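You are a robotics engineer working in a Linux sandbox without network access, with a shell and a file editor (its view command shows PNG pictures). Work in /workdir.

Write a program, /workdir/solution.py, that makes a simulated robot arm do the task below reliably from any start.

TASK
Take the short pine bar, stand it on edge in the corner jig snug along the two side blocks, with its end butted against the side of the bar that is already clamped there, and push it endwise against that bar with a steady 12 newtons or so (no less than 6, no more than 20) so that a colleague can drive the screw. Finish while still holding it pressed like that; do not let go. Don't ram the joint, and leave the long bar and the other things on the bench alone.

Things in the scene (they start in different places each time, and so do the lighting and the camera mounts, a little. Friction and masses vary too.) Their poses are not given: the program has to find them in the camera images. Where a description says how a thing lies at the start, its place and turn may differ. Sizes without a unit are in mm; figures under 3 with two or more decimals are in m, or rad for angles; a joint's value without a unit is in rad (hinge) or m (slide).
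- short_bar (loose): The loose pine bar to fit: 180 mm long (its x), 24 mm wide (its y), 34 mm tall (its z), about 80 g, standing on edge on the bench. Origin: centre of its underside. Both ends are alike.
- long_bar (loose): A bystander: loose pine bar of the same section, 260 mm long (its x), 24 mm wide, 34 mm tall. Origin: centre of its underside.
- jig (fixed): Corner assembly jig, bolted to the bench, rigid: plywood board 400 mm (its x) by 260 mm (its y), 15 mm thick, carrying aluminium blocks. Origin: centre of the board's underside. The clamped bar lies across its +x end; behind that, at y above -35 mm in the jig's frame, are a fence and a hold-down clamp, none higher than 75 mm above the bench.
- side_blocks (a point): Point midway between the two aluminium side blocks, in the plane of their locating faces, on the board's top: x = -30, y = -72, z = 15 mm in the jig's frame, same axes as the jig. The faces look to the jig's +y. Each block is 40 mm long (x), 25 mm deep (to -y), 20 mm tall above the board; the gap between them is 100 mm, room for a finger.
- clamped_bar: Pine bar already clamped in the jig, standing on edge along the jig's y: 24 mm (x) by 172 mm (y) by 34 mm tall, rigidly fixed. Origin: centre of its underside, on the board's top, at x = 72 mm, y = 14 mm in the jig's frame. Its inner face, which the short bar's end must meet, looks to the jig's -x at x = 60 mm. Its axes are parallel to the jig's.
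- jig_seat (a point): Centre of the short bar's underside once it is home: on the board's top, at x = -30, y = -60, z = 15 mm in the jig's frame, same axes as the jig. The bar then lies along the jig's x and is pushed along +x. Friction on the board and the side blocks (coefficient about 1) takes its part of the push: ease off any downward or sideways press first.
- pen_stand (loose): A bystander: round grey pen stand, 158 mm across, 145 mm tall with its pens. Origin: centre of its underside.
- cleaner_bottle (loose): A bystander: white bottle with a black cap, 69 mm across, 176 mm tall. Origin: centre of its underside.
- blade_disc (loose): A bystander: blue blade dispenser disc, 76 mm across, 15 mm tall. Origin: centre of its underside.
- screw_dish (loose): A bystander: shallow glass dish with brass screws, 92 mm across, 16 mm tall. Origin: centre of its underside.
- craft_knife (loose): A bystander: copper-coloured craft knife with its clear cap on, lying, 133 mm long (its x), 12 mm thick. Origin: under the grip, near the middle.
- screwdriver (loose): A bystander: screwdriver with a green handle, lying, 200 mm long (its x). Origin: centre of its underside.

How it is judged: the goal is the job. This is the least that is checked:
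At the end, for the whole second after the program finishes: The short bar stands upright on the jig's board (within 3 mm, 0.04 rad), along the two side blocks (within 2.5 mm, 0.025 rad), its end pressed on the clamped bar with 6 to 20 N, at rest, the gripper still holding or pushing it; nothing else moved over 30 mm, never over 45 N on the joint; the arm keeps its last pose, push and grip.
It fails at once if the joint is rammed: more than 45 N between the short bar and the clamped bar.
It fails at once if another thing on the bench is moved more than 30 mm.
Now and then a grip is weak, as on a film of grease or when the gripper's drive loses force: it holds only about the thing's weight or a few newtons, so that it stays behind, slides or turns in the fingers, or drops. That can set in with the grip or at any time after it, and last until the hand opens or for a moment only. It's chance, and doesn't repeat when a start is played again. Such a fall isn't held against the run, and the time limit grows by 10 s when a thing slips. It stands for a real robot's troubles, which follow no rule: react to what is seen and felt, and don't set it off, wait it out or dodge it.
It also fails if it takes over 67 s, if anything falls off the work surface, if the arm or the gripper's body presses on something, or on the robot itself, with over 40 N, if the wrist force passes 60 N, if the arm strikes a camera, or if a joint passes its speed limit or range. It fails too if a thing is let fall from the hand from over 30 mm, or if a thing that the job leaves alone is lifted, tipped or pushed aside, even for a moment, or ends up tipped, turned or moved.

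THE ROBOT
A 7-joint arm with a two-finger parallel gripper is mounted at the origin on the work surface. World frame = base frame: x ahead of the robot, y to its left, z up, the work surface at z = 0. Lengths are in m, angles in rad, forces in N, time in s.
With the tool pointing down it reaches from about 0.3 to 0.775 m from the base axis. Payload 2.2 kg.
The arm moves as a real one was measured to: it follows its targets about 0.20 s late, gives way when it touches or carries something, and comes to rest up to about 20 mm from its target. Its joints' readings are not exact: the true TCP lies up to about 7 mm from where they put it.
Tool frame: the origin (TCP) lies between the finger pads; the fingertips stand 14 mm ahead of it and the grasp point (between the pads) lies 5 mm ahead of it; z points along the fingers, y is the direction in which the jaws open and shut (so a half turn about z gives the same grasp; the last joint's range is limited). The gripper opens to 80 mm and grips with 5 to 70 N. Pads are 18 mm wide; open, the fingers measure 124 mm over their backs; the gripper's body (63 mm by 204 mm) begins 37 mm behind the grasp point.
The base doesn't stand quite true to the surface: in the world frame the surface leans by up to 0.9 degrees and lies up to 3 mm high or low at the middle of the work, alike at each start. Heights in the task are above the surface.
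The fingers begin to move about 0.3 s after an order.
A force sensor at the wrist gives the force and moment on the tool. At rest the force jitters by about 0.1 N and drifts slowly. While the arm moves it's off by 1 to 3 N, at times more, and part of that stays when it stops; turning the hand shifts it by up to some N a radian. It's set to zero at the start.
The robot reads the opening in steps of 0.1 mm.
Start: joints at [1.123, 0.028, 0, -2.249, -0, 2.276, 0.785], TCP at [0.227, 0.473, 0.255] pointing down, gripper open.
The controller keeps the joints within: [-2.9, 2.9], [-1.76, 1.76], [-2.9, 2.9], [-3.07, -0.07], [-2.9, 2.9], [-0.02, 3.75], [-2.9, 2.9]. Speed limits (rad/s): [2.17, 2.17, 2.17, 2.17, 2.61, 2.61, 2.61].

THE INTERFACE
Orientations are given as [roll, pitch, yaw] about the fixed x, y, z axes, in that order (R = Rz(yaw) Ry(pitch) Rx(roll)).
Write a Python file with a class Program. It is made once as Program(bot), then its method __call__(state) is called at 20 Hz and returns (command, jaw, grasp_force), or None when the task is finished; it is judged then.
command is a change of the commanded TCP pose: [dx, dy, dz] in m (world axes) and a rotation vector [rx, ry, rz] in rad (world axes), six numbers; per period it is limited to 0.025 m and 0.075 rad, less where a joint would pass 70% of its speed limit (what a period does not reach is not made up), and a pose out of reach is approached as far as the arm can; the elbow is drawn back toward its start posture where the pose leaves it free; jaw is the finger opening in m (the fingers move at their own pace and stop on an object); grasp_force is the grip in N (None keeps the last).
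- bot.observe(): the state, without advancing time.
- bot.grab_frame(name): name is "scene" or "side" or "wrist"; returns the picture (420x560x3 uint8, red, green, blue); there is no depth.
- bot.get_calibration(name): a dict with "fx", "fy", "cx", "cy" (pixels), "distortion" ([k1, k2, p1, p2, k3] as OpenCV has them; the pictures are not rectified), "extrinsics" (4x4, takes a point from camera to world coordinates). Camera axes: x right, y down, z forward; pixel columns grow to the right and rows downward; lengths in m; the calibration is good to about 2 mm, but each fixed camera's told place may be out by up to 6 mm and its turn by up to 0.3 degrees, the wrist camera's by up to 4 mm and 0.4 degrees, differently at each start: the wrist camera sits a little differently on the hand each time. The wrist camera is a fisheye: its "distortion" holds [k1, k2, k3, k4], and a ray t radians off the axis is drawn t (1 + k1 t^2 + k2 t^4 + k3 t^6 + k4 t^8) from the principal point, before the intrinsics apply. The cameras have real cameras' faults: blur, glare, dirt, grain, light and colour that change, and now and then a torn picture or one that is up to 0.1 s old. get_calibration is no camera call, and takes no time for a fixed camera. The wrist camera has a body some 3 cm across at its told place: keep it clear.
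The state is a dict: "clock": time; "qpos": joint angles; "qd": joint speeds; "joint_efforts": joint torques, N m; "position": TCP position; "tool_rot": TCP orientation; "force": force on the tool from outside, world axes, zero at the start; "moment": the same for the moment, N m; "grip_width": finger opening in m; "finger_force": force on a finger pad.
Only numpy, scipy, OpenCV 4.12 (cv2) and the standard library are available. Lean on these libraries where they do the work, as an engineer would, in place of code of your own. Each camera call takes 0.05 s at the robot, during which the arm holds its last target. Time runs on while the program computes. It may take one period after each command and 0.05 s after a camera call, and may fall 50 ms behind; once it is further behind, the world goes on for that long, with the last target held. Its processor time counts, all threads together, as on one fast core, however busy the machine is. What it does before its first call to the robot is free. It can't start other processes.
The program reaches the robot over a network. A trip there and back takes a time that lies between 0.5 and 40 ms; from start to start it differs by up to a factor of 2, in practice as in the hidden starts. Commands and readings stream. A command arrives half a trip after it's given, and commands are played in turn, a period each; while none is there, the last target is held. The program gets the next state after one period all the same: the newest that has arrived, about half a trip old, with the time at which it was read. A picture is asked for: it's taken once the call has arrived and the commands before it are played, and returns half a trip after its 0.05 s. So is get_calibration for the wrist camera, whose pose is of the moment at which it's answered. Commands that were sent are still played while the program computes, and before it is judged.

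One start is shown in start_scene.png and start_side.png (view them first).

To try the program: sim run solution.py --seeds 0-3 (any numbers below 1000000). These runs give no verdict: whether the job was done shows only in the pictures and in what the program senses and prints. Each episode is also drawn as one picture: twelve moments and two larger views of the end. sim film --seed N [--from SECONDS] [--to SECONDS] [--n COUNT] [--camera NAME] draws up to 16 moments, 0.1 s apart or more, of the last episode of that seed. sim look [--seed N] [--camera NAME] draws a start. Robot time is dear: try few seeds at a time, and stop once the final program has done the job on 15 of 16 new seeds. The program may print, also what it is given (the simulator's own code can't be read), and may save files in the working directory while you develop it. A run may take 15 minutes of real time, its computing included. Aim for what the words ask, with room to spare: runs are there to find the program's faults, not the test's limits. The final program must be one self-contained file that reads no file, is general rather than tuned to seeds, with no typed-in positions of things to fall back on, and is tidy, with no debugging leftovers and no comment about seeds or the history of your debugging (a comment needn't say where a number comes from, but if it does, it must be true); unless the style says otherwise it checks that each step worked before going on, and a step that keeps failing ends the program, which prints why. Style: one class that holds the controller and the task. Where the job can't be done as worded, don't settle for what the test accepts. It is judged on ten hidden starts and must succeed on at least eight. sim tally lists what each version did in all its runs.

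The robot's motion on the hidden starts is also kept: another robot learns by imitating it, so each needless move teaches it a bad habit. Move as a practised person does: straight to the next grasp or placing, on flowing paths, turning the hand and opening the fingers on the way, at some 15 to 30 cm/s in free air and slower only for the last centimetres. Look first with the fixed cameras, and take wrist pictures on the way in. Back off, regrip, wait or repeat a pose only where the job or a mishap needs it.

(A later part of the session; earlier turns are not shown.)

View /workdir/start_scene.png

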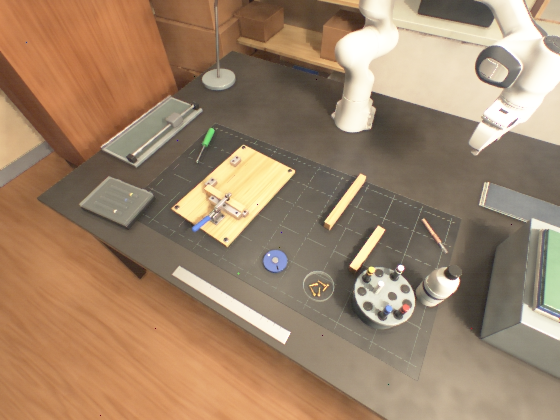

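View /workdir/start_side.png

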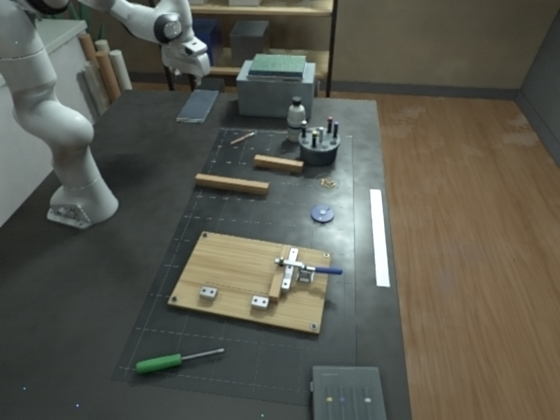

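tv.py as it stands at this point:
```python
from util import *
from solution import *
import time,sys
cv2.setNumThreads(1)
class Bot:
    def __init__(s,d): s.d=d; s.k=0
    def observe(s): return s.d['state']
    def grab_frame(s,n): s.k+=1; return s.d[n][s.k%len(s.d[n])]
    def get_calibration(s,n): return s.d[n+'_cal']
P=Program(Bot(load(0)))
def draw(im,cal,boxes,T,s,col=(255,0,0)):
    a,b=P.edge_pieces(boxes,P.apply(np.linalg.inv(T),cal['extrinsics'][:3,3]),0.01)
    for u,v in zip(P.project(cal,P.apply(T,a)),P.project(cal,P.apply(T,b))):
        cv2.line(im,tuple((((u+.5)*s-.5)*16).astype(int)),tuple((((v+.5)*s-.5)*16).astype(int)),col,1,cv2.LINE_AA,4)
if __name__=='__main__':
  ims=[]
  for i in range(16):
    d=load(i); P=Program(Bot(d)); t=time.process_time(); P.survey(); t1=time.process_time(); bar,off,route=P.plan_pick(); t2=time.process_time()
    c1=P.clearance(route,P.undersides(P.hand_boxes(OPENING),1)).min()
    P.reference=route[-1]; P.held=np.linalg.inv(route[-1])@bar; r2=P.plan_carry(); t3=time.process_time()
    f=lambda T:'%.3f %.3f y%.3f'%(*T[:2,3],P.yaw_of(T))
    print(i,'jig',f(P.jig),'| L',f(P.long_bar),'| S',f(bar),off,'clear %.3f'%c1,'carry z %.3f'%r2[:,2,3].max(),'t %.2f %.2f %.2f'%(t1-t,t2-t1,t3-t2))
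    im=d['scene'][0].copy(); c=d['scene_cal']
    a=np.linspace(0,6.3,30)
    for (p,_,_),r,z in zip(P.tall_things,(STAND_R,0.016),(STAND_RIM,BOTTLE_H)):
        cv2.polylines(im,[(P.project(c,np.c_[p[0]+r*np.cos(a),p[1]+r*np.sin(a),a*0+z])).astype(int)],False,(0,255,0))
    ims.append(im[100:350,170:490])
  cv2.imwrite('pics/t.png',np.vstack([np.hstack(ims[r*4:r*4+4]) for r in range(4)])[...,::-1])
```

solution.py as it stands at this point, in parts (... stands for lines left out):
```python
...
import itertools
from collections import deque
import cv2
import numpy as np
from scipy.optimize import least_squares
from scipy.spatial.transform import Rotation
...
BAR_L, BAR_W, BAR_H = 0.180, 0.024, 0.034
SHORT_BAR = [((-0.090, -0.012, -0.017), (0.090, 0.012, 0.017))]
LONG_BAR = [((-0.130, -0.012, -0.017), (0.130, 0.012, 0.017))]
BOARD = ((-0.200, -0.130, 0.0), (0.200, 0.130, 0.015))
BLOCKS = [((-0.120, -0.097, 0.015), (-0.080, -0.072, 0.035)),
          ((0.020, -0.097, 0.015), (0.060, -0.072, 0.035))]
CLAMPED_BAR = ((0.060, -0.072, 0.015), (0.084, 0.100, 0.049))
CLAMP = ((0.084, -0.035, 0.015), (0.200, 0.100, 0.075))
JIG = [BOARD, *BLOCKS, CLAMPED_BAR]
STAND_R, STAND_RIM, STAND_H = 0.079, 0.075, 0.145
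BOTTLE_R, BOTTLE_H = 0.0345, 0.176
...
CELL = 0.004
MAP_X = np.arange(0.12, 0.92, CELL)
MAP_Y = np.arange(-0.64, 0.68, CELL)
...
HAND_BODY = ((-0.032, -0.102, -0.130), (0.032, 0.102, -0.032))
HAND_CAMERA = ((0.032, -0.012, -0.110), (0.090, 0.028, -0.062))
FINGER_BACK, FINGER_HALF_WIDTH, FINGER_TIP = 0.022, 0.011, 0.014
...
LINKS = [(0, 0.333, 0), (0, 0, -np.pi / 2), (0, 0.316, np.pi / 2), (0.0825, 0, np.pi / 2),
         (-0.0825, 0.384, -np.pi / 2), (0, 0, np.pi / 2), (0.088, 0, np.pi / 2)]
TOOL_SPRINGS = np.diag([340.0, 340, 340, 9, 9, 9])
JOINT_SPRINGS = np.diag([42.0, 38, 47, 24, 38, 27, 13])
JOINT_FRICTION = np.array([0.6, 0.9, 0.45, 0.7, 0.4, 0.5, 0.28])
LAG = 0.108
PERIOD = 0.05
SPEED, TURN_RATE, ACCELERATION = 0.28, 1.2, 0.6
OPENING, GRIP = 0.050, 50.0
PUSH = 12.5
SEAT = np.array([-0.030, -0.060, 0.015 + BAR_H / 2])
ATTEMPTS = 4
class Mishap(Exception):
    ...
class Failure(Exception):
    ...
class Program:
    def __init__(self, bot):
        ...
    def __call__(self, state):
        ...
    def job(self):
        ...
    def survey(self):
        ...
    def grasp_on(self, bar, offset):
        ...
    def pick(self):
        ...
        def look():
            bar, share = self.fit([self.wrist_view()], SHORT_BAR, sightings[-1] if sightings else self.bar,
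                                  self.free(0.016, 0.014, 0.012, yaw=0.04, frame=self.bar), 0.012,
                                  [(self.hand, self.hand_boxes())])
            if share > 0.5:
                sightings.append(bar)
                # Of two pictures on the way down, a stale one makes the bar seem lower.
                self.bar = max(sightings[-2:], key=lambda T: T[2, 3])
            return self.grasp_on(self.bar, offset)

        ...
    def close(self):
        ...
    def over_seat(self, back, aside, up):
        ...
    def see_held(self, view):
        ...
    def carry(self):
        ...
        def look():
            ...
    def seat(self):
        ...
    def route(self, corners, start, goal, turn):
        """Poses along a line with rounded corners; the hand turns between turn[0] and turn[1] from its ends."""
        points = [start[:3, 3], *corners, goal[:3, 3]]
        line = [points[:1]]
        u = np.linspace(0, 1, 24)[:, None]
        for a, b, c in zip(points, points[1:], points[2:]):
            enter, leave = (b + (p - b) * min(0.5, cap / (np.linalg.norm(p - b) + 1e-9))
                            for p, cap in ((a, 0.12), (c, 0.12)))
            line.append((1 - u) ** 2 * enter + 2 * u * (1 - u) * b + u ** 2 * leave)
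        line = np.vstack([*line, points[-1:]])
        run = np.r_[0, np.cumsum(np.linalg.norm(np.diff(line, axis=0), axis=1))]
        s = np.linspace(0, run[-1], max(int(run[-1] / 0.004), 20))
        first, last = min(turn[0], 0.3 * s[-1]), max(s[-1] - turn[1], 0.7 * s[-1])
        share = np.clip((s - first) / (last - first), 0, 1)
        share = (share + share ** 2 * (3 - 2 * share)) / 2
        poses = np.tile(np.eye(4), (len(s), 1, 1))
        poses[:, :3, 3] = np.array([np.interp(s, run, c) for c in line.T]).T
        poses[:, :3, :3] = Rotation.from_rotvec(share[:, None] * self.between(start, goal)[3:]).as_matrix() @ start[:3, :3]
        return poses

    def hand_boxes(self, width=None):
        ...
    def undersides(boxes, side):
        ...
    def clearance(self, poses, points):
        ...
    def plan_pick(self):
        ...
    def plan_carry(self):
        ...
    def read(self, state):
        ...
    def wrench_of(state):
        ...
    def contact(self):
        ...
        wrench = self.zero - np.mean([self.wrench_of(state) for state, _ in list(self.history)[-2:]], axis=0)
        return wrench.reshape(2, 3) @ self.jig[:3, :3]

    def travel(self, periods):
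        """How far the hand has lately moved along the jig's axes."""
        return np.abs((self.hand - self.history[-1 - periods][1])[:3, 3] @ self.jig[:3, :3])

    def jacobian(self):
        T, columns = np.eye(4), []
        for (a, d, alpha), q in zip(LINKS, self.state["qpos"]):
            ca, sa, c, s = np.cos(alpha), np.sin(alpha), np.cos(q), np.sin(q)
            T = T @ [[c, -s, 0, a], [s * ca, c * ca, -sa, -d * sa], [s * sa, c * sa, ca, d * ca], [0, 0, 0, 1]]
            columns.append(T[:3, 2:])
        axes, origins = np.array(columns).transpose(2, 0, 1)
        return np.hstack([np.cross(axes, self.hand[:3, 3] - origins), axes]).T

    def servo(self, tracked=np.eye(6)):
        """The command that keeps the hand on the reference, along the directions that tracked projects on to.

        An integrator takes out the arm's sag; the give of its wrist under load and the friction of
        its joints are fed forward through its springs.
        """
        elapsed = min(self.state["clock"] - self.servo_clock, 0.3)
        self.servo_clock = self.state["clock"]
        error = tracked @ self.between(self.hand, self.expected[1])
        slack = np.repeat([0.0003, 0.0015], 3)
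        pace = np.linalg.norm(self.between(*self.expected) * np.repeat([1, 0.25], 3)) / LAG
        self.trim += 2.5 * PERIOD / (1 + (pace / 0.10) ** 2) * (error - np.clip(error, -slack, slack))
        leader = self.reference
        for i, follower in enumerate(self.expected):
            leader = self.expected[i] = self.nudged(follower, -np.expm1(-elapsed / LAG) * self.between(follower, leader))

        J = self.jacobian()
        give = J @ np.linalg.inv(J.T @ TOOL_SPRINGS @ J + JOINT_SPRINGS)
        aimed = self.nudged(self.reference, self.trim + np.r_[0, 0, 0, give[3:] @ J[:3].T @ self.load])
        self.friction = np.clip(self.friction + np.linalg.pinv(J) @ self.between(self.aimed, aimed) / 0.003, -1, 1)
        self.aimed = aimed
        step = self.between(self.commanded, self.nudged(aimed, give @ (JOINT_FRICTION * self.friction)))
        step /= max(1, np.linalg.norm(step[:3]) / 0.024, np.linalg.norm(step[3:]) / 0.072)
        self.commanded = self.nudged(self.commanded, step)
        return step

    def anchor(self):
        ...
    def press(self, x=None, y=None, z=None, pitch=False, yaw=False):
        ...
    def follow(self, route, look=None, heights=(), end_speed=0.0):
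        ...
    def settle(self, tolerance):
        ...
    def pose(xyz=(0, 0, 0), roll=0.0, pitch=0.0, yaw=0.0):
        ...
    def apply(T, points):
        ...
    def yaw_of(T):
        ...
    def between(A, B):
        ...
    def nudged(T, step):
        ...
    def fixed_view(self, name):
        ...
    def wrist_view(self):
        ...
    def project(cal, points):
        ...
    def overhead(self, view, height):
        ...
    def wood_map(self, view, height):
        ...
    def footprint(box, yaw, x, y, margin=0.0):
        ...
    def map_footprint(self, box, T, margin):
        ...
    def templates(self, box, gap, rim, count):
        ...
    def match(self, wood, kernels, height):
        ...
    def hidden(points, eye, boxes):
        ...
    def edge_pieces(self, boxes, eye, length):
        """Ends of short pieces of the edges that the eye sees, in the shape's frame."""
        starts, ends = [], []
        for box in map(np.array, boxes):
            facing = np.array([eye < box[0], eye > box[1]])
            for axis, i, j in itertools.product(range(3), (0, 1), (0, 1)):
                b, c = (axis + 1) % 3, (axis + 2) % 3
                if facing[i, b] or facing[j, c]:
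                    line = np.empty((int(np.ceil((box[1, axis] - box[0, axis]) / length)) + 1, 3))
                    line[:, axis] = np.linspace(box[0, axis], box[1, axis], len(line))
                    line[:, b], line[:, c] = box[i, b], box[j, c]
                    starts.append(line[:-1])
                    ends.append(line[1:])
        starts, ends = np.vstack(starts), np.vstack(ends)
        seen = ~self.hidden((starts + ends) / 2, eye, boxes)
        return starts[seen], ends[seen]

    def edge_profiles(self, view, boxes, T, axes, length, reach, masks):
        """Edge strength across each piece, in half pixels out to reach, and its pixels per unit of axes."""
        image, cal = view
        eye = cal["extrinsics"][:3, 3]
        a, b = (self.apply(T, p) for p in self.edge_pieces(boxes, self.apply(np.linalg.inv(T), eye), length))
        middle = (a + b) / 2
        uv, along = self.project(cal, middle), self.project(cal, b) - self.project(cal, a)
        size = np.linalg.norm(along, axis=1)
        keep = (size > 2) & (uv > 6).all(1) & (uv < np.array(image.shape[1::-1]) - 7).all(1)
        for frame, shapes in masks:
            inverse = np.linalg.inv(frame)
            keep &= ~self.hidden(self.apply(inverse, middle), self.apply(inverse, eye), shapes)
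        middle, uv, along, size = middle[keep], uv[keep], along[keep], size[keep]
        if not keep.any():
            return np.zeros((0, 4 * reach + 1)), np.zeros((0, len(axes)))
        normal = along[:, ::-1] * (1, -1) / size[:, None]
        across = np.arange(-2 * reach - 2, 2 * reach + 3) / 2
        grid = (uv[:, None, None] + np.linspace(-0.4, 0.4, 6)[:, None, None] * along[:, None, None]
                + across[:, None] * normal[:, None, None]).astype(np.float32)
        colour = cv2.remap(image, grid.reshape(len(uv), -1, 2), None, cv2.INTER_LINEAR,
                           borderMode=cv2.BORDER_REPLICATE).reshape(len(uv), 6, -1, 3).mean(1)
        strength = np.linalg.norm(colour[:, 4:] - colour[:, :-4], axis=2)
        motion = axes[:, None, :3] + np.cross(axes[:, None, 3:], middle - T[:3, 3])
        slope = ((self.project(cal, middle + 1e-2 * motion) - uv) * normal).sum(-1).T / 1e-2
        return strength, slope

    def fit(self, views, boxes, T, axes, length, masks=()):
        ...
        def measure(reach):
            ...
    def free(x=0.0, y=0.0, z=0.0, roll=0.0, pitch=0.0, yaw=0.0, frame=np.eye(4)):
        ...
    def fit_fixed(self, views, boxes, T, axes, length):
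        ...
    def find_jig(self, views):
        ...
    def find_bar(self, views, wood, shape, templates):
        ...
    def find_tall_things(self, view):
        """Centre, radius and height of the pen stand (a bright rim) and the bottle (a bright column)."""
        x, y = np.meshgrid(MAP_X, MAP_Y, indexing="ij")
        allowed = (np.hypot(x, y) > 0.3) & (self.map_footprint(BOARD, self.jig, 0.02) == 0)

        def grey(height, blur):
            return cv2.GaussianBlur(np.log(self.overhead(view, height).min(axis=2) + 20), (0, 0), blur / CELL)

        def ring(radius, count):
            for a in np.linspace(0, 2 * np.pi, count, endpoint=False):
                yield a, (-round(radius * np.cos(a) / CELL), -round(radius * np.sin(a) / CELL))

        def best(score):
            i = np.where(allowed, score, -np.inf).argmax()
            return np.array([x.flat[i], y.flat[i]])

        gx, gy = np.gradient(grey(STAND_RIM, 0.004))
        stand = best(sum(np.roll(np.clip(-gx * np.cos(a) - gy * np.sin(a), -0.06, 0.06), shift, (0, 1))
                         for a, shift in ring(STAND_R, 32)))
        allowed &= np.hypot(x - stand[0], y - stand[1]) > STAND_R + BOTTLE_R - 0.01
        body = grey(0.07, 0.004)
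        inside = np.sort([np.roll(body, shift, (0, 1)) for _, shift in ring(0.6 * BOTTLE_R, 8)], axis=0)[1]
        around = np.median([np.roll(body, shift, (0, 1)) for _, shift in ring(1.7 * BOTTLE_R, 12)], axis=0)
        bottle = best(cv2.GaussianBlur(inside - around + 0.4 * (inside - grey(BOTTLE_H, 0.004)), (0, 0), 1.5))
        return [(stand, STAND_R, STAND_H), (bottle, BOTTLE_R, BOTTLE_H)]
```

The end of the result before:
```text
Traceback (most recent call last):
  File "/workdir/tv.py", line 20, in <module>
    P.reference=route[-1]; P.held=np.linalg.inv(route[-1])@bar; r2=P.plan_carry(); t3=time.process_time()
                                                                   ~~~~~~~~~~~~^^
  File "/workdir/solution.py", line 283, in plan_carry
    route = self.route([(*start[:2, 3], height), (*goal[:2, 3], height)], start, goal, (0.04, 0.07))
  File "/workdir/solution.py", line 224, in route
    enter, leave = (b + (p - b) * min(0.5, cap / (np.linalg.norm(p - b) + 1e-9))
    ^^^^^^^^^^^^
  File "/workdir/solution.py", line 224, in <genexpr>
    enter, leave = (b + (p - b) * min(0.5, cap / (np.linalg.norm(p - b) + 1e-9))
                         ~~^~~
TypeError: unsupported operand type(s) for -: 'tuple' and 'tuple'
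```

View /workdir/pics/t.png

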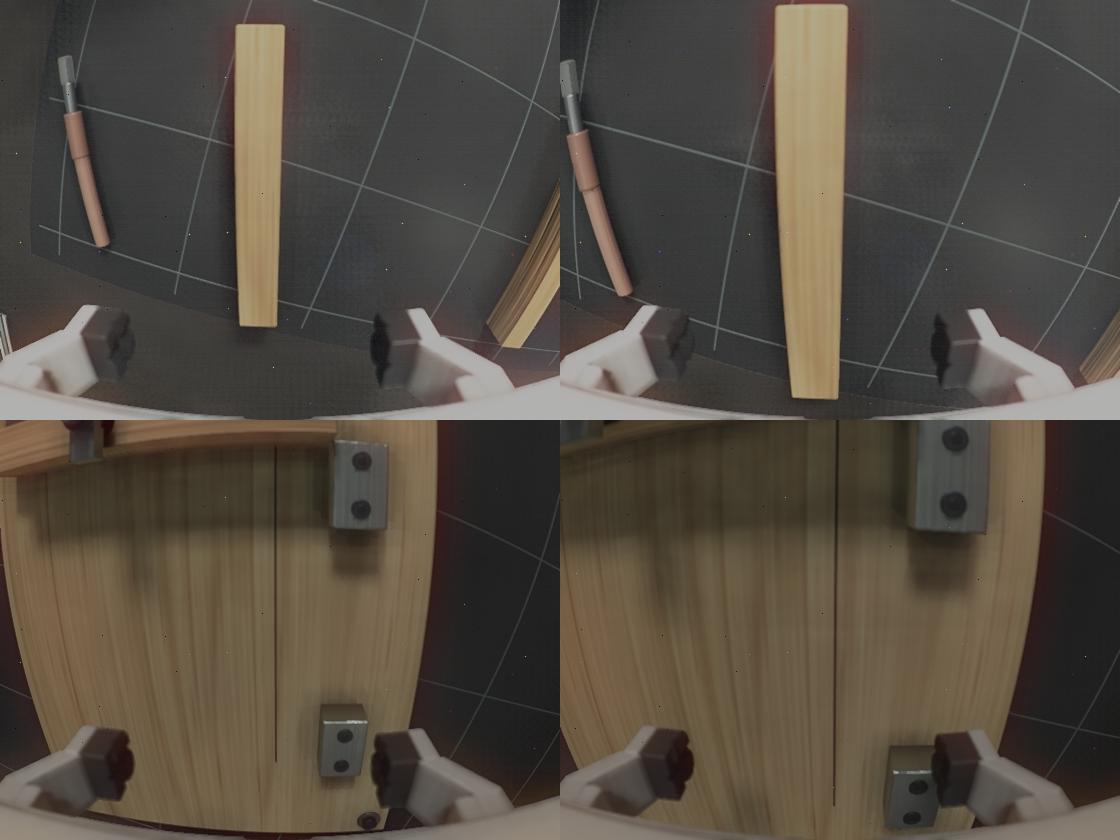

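```bash
cd /workdir; python3 - <<'E'
s=open('solution.py').read()
s=s.replace("points = [start[:3, 3], *corners, goal[:3, 3]]","points = np.array([start[:3, 3], *corners, goal[:3, 3]])")
s=s.replace("""min(0.5, cap / (np.linalg.norm(p - b) + 1e-9))
                            for p, cap in ((a, 0.12), (c, 0.12)))""","""min(0.5, 0.12 / (np.linalg.norm(p - b) + 1e-9)) for p in (a, c))""")
open('solution.py','w').write(s)
E
python3 tv.py
cat > wrap.py <<'E'


Base=Program
class Program(Base):
    def __init__(s,bot):
        s.L=[]; s.F=[]; s.pics=[]
        Base.__init__(s,bot)
    def wrist_view(s):
        t0=s.state['clock']; v=Base.wrist_view(s); s.pics.append((t0,s.state['clock'],v[0].astype(np.uint8),v[1],s.hand,s.state['grip_width'])); return v
    def fit(s,views,boxes,T,axes,length,masks=()):
        r=Base.fit(s,views,boxes,T,axes,length,masks)
        if len(views[0][1]['distortion'])==4: s.F.append((len(s.pics)-1,boxes,T,r[0],r[1],axes,length,masks))
        return r
    def phase(s):
        g=s.steps; n=[]
        while g is not None and hasattr(g,'gi_frame') and g.gi_frame is not None:
            n.append('%s:%d'%(g.gi_code.co_name,g.gi_frame.f_lineno)); g=g.gi_yieldfrom
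        return '/'.join(n[1:])
    def __call__(s,st):
        try: r=Base.__call__(s,st)
        except Exception:
            import traceback; print(traceback.format_exc()); r=None
        s.L.append(dict(st=st,ref=s.reference,cmd=s.commanded,exp=s.expected[1],trim=s.trim.copy(),zero=s.zero,jig=getattr(s,'jig',None),held=None if s.held is None else s.held.copy(),ph=s.phase(),jaw=s.jaw))
        if r is None:
            import pickle,os
            f='/workdir/data/r%d.pkl'%os.getpid(); pickle.dump(dict(L=s.L,F=s.F,pics=s.pics,mount=s.wrist_mount),open(f,'wb')); print('FILE',f)
            if s.held is not None:
                np.set_printoptions(precision=1,suppress=True)
                print('end F,M',s.contact()[0],s.contact()[1]*100,'bar-seat',s.between(s.pose(SEAT),np.linalg.inv(s.jig)@s.hand@s.held)*1e3)
        return r
E
cat > go.sh <<'E'
cd /workdir; cat solution.py wrap.py $2 > dev.py; sim run dev.py --seeds $1 > log.txt; python3 - <<'P'
import re,os
t=open('log.txt').read()
for b in re.split(r'(?m)^(?=seed \d+:)',t):
    m=re.match(r'seed (\d+):.*?FILE (\S+)',b,re.S)
    if m: os.rename(m[2],'data/run%s.pkl'%m[1])
print('\n'.join(l for l in t.splitlines() if 'FILE' not in l and 'printed:' not in l).replace('(forces smoothed over 0.04 s; joint_speed as a share of its limit)',''))
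P
E
cat > show.py <<'E'
from tv import *
np.set_printoptions(precision=1,suppress=True,linewidth=220,floatmode='fixed',formatter={'float':lambda x:'%5.1f'%x})
d=pickle.load(open('data/run%s.pkl'%sys.argv[1],'rb'))
t0,t1,stp=(float(sys.argv[2]),float(sys.argv[3]),int(sys.argv[4])) if len(sys.argv)>2 else (0,0,1)
for l in d['L'][::stp]:
    st=l['st']
    if not t0<=st['clock']<t1: continue
    H=P.pose(st['position'],*st['tool_rot']); J=l['jig']; w=(l['zero']-P.wrench_of(st)).reshape(2,3)@J[:3,:3]
    if 'seat' in l['ph'] and l['held'] is not None: a='B'; e=P.between(P.pose(SEAT),np.linalg.inv(J)@H@l['held'])
    else: a='e'; e=P.between(l['exp'],H)
    print('%5.2f'%st['clock'],l['ph'][:26].ljust(26),(st['position']*1e3).round().astype(int),a,e*1e3,'F',w[0],'M',w[1]*100,'w%.1f f%.0f'%(st['grip_width']*1e3,st['finger_force']))
ims=[cv2.convertScaleAbs(p[2],alpha=230/np.percentile(p[2],97)) for p in d['pics']]
for k,boxes,T0,T,sh,*_ in d['F']:
    p=d['pics'][k]; draw(ims[k],p[3],boxes,T,1,(255,0,0) if len(boxes)==1 else (0,0,255))
    print(k,'t %.2f %.2f z %.3f'%(p[0],p[1],p[4][2,3]),'bar' if len(boxes)==1 else 'jig','share %.2f'%sh,'moved',P.between(T0,T)*1e3,'at',T[:3,3]*1e3,'inhand',P.between(P.pose(roll=np.pi),np.linalg.inv(p[4])@T)*1e3 if len(boxes)==1 and p[5]<0.03 else '')
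while len(ims)%3: ims.append(ims[0]*0)
cv2.imwrite('pics/w.png',np.vstack([np.hstack(ims[i:i+3]) for i in range(0,len(ims),3)])[...,::-1])
E
```

View /workdir/pics/t.png

```text
0 jig 0.457 -0.263 y-0.296 | L 0.532 0.191 y-0.573 | S 0.441 0.412 y1.836 -0.01 clear 0.007 carry z 0.135 t 0.75 0.01 0.00
1 jig 0.567 -0.094 y0.267 | L 0.486 0.132 y0.024 | S 0.420 0.360 y0.272 0.005 clear 0.114 carry z 0.135 t 0.69 0.01 0.00
2 jig 0.448 -0.325 y-0.243 | L 0.544 0.156 y-0.550 | S 0.421 0.314 y1.207 0.005 clear 0.046 carry z 0.225 t 0.69 0.01 0.01
3 jig 0.503 -0.231 y0.049 | L 0.424 0.109 y-0.303 | S 0.578 0.187 y1.837 0.005 clear 0.025 carry z 0.135 t 0.85 0.01 0.00
4 jig 0.600 -0.122 y-0.250 | L 0.636 0.104 y-0.196 | S 0.454 0.223 y1.162 0.005 clear 0.029 carry z 0.135 t 0.77 0.02 0.00
5 jig 0.521 -0.113 y-0.129 | L 0.453 0.311 y-0.127 | S 0.465 0.148 y1.264 0.005 clear 0.073 carry z 0.135 t 0.83 0.02 0.00
6 jig 0.446 -0.168 y-0.075 | L 0.488 0.332 y0.297 | S 0.499 0.224 y-0.258 0.005 clear 0.020 carry z 0.135 t 0.75 0.01 0.00
7 jig 0.458 -0.185 y-0.165 | L 0.500 0.150 y-0.068 | S 0.384 0.311 y0.468 0.005 clear 0.044 carry z 0.135 t 0.72 0.01 0.00
8 jig 0.550 -0.138 y0.171 | L 0.445 0.266 y-0.356 | S 0.540 0.096 y-0.397 0.005 clear 0.023 carry z 0.135 t 0.68 0.02 0.00
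9 jig 0.520 -0.164 y0.167 | L 0.442 0.307 y-0.496 | S 0.550 0.116 y1.354 0.005 clear 0.056 carry z 0.135 t 0.69 0.02 0.00
10 jig 0.565 -0.190 y-0.213 | L 0.536 0.172 y-0.002 | S 0.455 0.312 y0.787 0.005 clear 0.042 carry z 0.135 t 0.78 0.01 0.00
11 jig 0.411 -0.283 y-0.284 | L 0.395 0.457 y0.002 | S 0.570 0.214 y-1.153 0.02 clear 0.027 carry z 0.135 t 0.85 0.02 0.00
12 jig 0.590 -0.144 y-0.193 | L 0.515 0.172 y0.252 | S 0.590 0.370 y0.448 0.005 clear 0.026 carry z 0.135 t 0.80 0.01 0.00
13 jig 0.523 -0.105 y-0.146 | L 0.418 0.125 y-0.190 | S 0.476 0.250 y1.029 0.005 clear 0.065 carry z 0.135 t 0.70 0.01 0.00
14 jig 0.631 -0.167 y0.217 | L 0.445 0.267 y-0.260 | S 0.562 0.100 y1.115 0.005 clear 0.064 carry z 0.135 t 0.73 0.01 0.00
15 jig 0.517 -0.246 y-0.276 | L 0.476 0.306 y-0.020 | S 0.480 0.025 y1.492 0.005 clear 0.162 carry z 0.135 t 0.82 0.01 0.00
```

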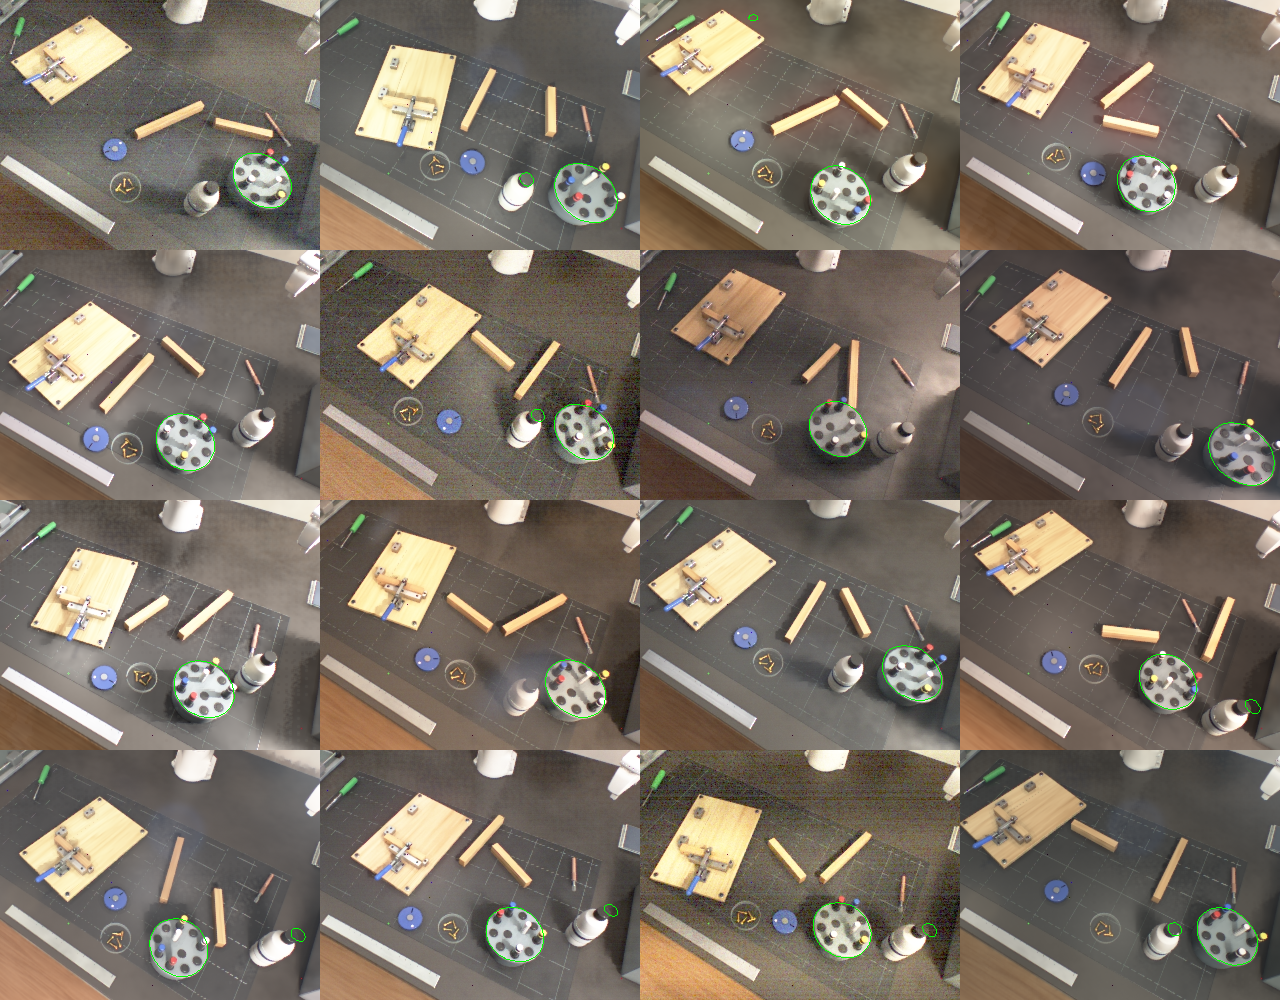

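```bash
cd /workdir; python3 - <<'E'
s=open('solution.py').read()
s=s.replace('''    def jacobian(self):
        T, columns''','''    def joints(self):
        """The joints' axes and origins."""
        T, columns''').replace('''        axes, origins = np.array(columns).transpose(2, 0, 1)
        return np.hstack([np.cross(axes, self.hand[:3, 3] - origins), axes]).T
''','''        return np.array(columns).transpose(2, 0, 1)
''').replace('''        J = self.jacobian()
''','''        axes, origins = self.joints()
        J = np.hstack([np.cross(axes, self.hand[:3, 3] - origins), axes]).T
''')
a=s.index('        body = grey(0.07, 0.004)'); b=s.index('        return [(stand, STAND_R')
s=s[:a]+'''        arm = np.zeros(view[0].shape[:2], np.uint8)
        skeleton = self.project(view[1], np.vstack([np.zeros(3), self.joints()[1], self.hand[:3, 3]]))
        cv2.polylines(arm, [skeleton.astype(np.int32)], False, 1, 90)
        allowed &= self.overhead((arm, view[1]), 0.07) == 0
        score = 0
        for height in (0.045, 0.095):
            body = grey(height, 0.004)
            inside, around = (np.sort([np.roll(body, shift, (0, 1)) for _, shift in ring(r * BOTTLE_R, 10)], axis=0)
                              for r in (0.6, 1.5))
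            score += inside[2] - around[5]
        bottle = best(cv2.GaussianBlur(score, (0, 0), 1.5))
'''+s[b:]
s=s.replace('''"""Ends of short pieces of the edges that the eye sees, in the shape's frame."""
        starts, ends = [], []''','''"""Ends of short pieces of the edges that the eye sees, in the shape's frame, and which are outline."""
        starts, ends, outline = [], [], []''').replace('''                    ends.append(line[1:])
''','''                    ends.append(line[1:])
                    outline += [facing[i, b] != facing[j, c]] * (len(line) - 1)
''').replace("return starts[seen], ends[seen]","return starts[seen], ends[seen], np.array(outline)[seen]")
s=s.replace('''        a, b = (self.apply(T, p) for p in self.edge_pieces(boxes, self.apply(np.linalg.inv(T), eye), length))
''','''        a, b, outline = self.edge_pieces(boxes, self.apply(np.linalg.inv(T), eye), length)
        a, b = self.apply(T, a), self.apply(T, b)
''').replace('''axis=2)
        motion''','''axis=2) * np.where(outline[keep], 1, 0.3)[:, None]
        motion''')
s=s.replace("self.free(0.016, 0.014, 0.012, yaw=0.04, frame=self.bar)","self.free(0.020, 0.014, 0.012, yaw=0.04, frame=self.bar)")
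open('solution.py','w').write(s)
E
sed -i 's/a,b=P.edge_pieces/a,b,_=P.edge_pieces/' tv.py; python3 tv.py; bash go.sh 1; python3 show.py 1 0 30 2
```

View /workdir/pics/t.png

View /workdir/pics/w.png

```text
0 jig 0.457 -0.263 y-0.294 | L 0.533 0.178 y-0.574 | S 0.441 0.412 y1.837 -0.01 clear 0.007 carry z 0.135 t 0.80 0.01 0.00
1 jig 0.567 -0.094 y0.267 | L 0.485 0.132 y0.024 | S 0.420 0.360 y0.272 0.005 clear 0.114 carry z 0.135 t 0.87 0.02 0.00
2 jig 0.448 -0.325 y-0.243 | L 0.545 0.156 y-0.549 | S 0.421 0.316 y1.209 0.005 clear 0.047 carry z 0.135 t 0.81 0.02 0.00
3 jig 0.503 -0.231 y0.048 | L 0.424 0.108 y-0.303 | S 0.577 0.187 y1.837 0.005 clear 0.025 carry z 0.135 t 0.75 0.02 0.00
4 jig 0.599 -0.122 y-0.250 | L 0.636 0.104 y-0.196 | S 0.454 0.223 y1.162 0.005 clear 0.029 carry z 0.135 t 0.77 0.01 0.00
5 jig 0.521 -0.113 y-0.129 | L 0.453 0.311 y-0.125 | S 0.465 0.148 y1.264 0.005 clear 0.073 carry z 0.135 t 0.79 0.02 0.00
6 jig 0.446 -0.168 y-0.075 | L 0.488 0.332 y0.297 | S 0.499 0.224 y-0.259 0.005 clear 0.020 carry z 0.135 t 0.81 0.01 0.00
7 jig 0.458 -0.185 y-0.165 | L 0.500 0.148 y-0.096 | S 0.385 0.311 y0.471 0.005 clear 0.043 carry z 0.135 t 0.75 0.02 0.00
8 jig 0.550 -0.138 y0.171 | L 0.445 0.266 y-0.356 | S 0.540 0.095 y-0.396 0.005 clear 0.023 carry z 0.135 t 0.81 0.02 0.00
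9 jig 0.519 -0.164 y0.168 | L 0.442 0.307 y-0.498 | S 0.550 0.116 y1.355 0.005 clear 0.056 carry z 0.135 t 0.78 0.02 0.00
10 jig 0.565 -0.190 y-0.214 | L 0.539 0.165 y-0.003 | S 0.458 0.305 y0.792 0.005 clear 0.042 carry z 0.135 t 0.77 0.01 0.00
11 jig 0.411 -0.283 y-0.283 | L 0.395 0.457 y0.003 | S 0.570 0.214 y-1.153 0.02 clear 0.028 carry z 0.135 t 0.74 0.02 0.00
12 jig 0.590 -0.144 y-0.192 | L 0.514 0.172 y0.251 | S 0.591 0.370 y0.449 0.005 clear 0.026 carry z 0.135 t 0.74 0.01 0.00
13 jig 0.523 -0.105 y-0.146 | L 0.418 0.125 y-0.190 | S 0.476 0.250 y1.031 0.005 clear 0.065 carry z 0.135 t 0.79 0.02 0.00
14 jig 0.631 -0.167 y0.218 | L 0.446 0.266 y-0.259 | S 0.562 0.101 y1.117 0.005 clear 0.063 carry z 0.135 t 0.74 0.02 0.00
15 jig 0.517 -0.246 y-0.276 | L 0.476 0.306 y-0.020 | S 0.480 0.025 y1.490 0.005 clear 0.162 carry z 0.135 t 0.81 0.02 0.01
seed 1: ran (4.8 s, 0.38 s of it while the program computed)
  peaks : {'wrist_N': 0.93, 'joint_speed': 0.22}
    Traceback (most recent call last):
      File "/workdir/dev.py", line 677, in __call__
        try: r=Base.__call__(s,st)
               ~~~~~~~~~~~~~^^^^^^
      File "/workdir/dev.py", line 84, in __call__
        return next(self.steps), self.jaw, GRIP
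               ~~~~^^^^^^^^^^^^
      File "/workdir/dev.py", line 95, in job
        yield from self.pick()
      File "/workdir/dev.py", line 137, in pick
        raise Mishap("the wrist camera did not see the bar")
    program.Mishap: the wrist camera did not see the bar
    
seed 1 drawn, picture: /workdir/pics/film_18_1.png
1 run
 0.00 pick:135/follow:388        [226 471 251] e [  0.0   0.0   0.0   0.0   0.0   0.0] F [  0.0   0.0   0.0] M [ -0.1   0.8  -0.2] w80.5 f0
 0.80 pick:135/follow:388        [226 471 251] e [ -3.0   1.6   1.3  -0.0   0.0   6.5] F [ -0.1  -0.1  -0.1] M [ -0.2   1.7  -0.6] w80.5 f0
 0.90 pick:135/follow:388        [227 470 251] e [ -5.6   2.5   2.1  -1.3   0.7  12.7] F [  0.2  -0.8  -0.4] M [ -3.3  -2.7  -2.0] w80.5 f0
 1.00 pick:135/follow:388        [230 468 248] e [ -9.2   3.8   2.9  -2.9   1.5  24.6] F [  0.7  -0.4  -1.1] M [ -5.3  -5.9  -1.4] w80.5 f0
 1.10 pick:135/follow:388        [239 463 244] e [-12.3   5.4   3.8  -3.6   1.6  39.6] F [  1.6  -1.1  -0.0] M [ -6.7  -7.4  -0.5] w74.3 f0
 1.20 pick:135/follow:388        [253 455 238] e [-14.0   6.5   4.9  -3.9   1.1  57.8] F [  0.5  -0.8   0.3] M [ -8.1  -5.4  -2.2] w64.7 f0
 1.30 pick:135/follow:388        [272 444 230] e [-13.6   6.3   5.7  -4.5  -0.1  72.0] F [  1.0  -0.9  -2.3] M [ -6.4  -3.1  -1.6] w54.8 f0
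 1.40 pick:135/follow:388        [295 431 221] e [-11.5   4.6   5.7  -5.6  -1.7  78.2] F [ -1.3  -0.5   0.7] M [ -1.6   0.6  -0.3] w50.6 f0
 1.50 pick:135/follow:388        [319 417 210] e [ -9.7   2.3   5.9  -6.0  -2.0  78.0] F [ -0.1  -0.2   0.3] M [ -0.7   2.5  -0.5] w50.0 f0
 1.60 pick:135/follow:388        [341 402 199] e [ -9.3  -0.4   6.7  -5.7  -1.7  73.0] F [  0.4  -2.6   1.7] M [  1.4   4.1   0.5] w50.0 f0
 1.70 pick:135/follow:388        [361 388 187] e [ -9.2  -2.9   8.9  -5.8  -0.9  61.9] F [  1.9   0.9   0.7] M [  4.4  -0.4  -0.3] w50.0 f0
 1.80 pick:135/follow:388        [381 377 175] e [ -7.0  -4.3  11.5  -5.1  -0.6  43.1] F [  0.9  -1.3  -2.0] M [  3.5   4.1   1.1] w50.0 f0
 1.90 pick:135/follow:388        [397 368 160] e [ -3.6  -5.9  12.0  -4.8  -0.6  22.0] F [ -0.7  -0.0  -1.6] M [  4.5   7.0   0.6] w50.0 f0
 2.00 pick:135/follow:388        [410 362 144] e [ -0.7  -7.2  10.4  -6.1  -0.4   2.1] F [ -0.1  -0.1   0.6] M [  3.2   5.7   3.7] w50.0 f0
 2.10 pick:135/follow:388        [418 357 128] e [  1.6  -8.3   7.8  -9.4  -0.9  -1.5] F [ -0.0   0.1   0.5] M [  3.8   5.6   0.3] w50.0 f0
 2.25 pick:135/follow:388        [424 356 106] e [  2.2  -7.1   3.5 -12.3  -1.0  -3.0] F [ -1.3  -0.2   1.1] M [  0.2   5.4  -0.3] w50.0 f0
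 2.40 pick:135/follow:388        [424 358  91] e [  0.8  -3.7   1.3 -12.4  -0.0   0.2] F [  0.2   0.2  -0.5] M [ -2.5   3.0  -0.0] w50.0 f0
 2.50 pick:135/follow:388        [424 360  84] e [ -0.0  -1.8   2.1 -11.2   0.1   2.0] F [  0.1  -0.6   0.1] M [ -3.4   0.4   0.8] w50.0 f0
 2.60 pick:135/follow:388        [424 361  78] e [ -0.5  -0.3   3.9  -8.3  -0.4   2.4] F [  0.7  -0.9  -0.3] M [ -2.1   0.5  -0.1] w50.0 f0
 2.70 pick:135/follow:388        [424 362  72] e [ -0.8   0.4   4.9  -5.9  -0.7   2.0] F [  0.6   0.2  -0.7] M [ -1.0   1.7  -0.3] w50.0 f0
 2.80 pick:135/follow:388        [424 362  64] e [ -0.9   0.3   4.7  -4.5  -0.7   1.1] F [  0.7  -0.2  -0.8] M [ -1.3   1.6  -0.6] w50.0 f0
 2.90 pick:135/follow:388        [424 361  57] e [ -0.8   0.1   3.8  -3.7  -0.5   0.3] F [  1.0  -0.7   0.0] M [ -0.2   0.2   0.2] w50.0 f0
 3.00 pick:135/follow:388        [424 361  49] e [ -0.7  -0.0   2.9  -3.0  -0.1  -0.6] F [  1.2  -0.0   0.2] M [ -0.2   0.3   0.5] w50.0 f0
 3.10 pick:135/follow:388        [424 361  43] e [ -0.5  -0.0   2.1  -2.1   0.4  -1.3] F [  0.8  -0.1   0.4] M [ -0.3   0.4  -0.3] w50.0 f0
 3.20 pick:135/follow:388        [424 361  38] e [ -0.4   0.1   1.7  -1.1   0.8  -1.9] F [ -0.2   0.1   0.7] M [ -0.2   1.2  -0.2] w50.0 f0
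 3.30 pick:135/follow:388        [424 362  33] e [ -0.3   0.3   1.2  -0.0   1.3  -2.4] F [  0.7  -0.3   0.3] M [  0.2   0.6  -0.1] w50.0 f0
 3.40 pick:135/follow:388        [424 362  28] e [ -0.2   0.5   0.4   0.9   1.9  -3.0] F [  0.5   0.2  -0.1] M [  0.1   1.6  -0.7] w50.0 f0
 3.50                            [424 362  25] e [ -0.1   0.6  -1.6   1.8   2.6  -3.4] F [  0.4  -0.4   0.7] M [ -0.2  -0.2  -0.3] w50.0 f0
0 t 2.15 2.20 z 0.113 bar share 0.00 moved [  0.0   0.0   0.0   0.0   0.0   0.0] at [419.6 359.8  17.0] inhand 
1 t 2.30 2.35 z 0.095 bar share 0.00 moved [  0.0   0.0   0.0   0.0   0.0   0.0] at [419.6 359.8  17.0] inhand
```

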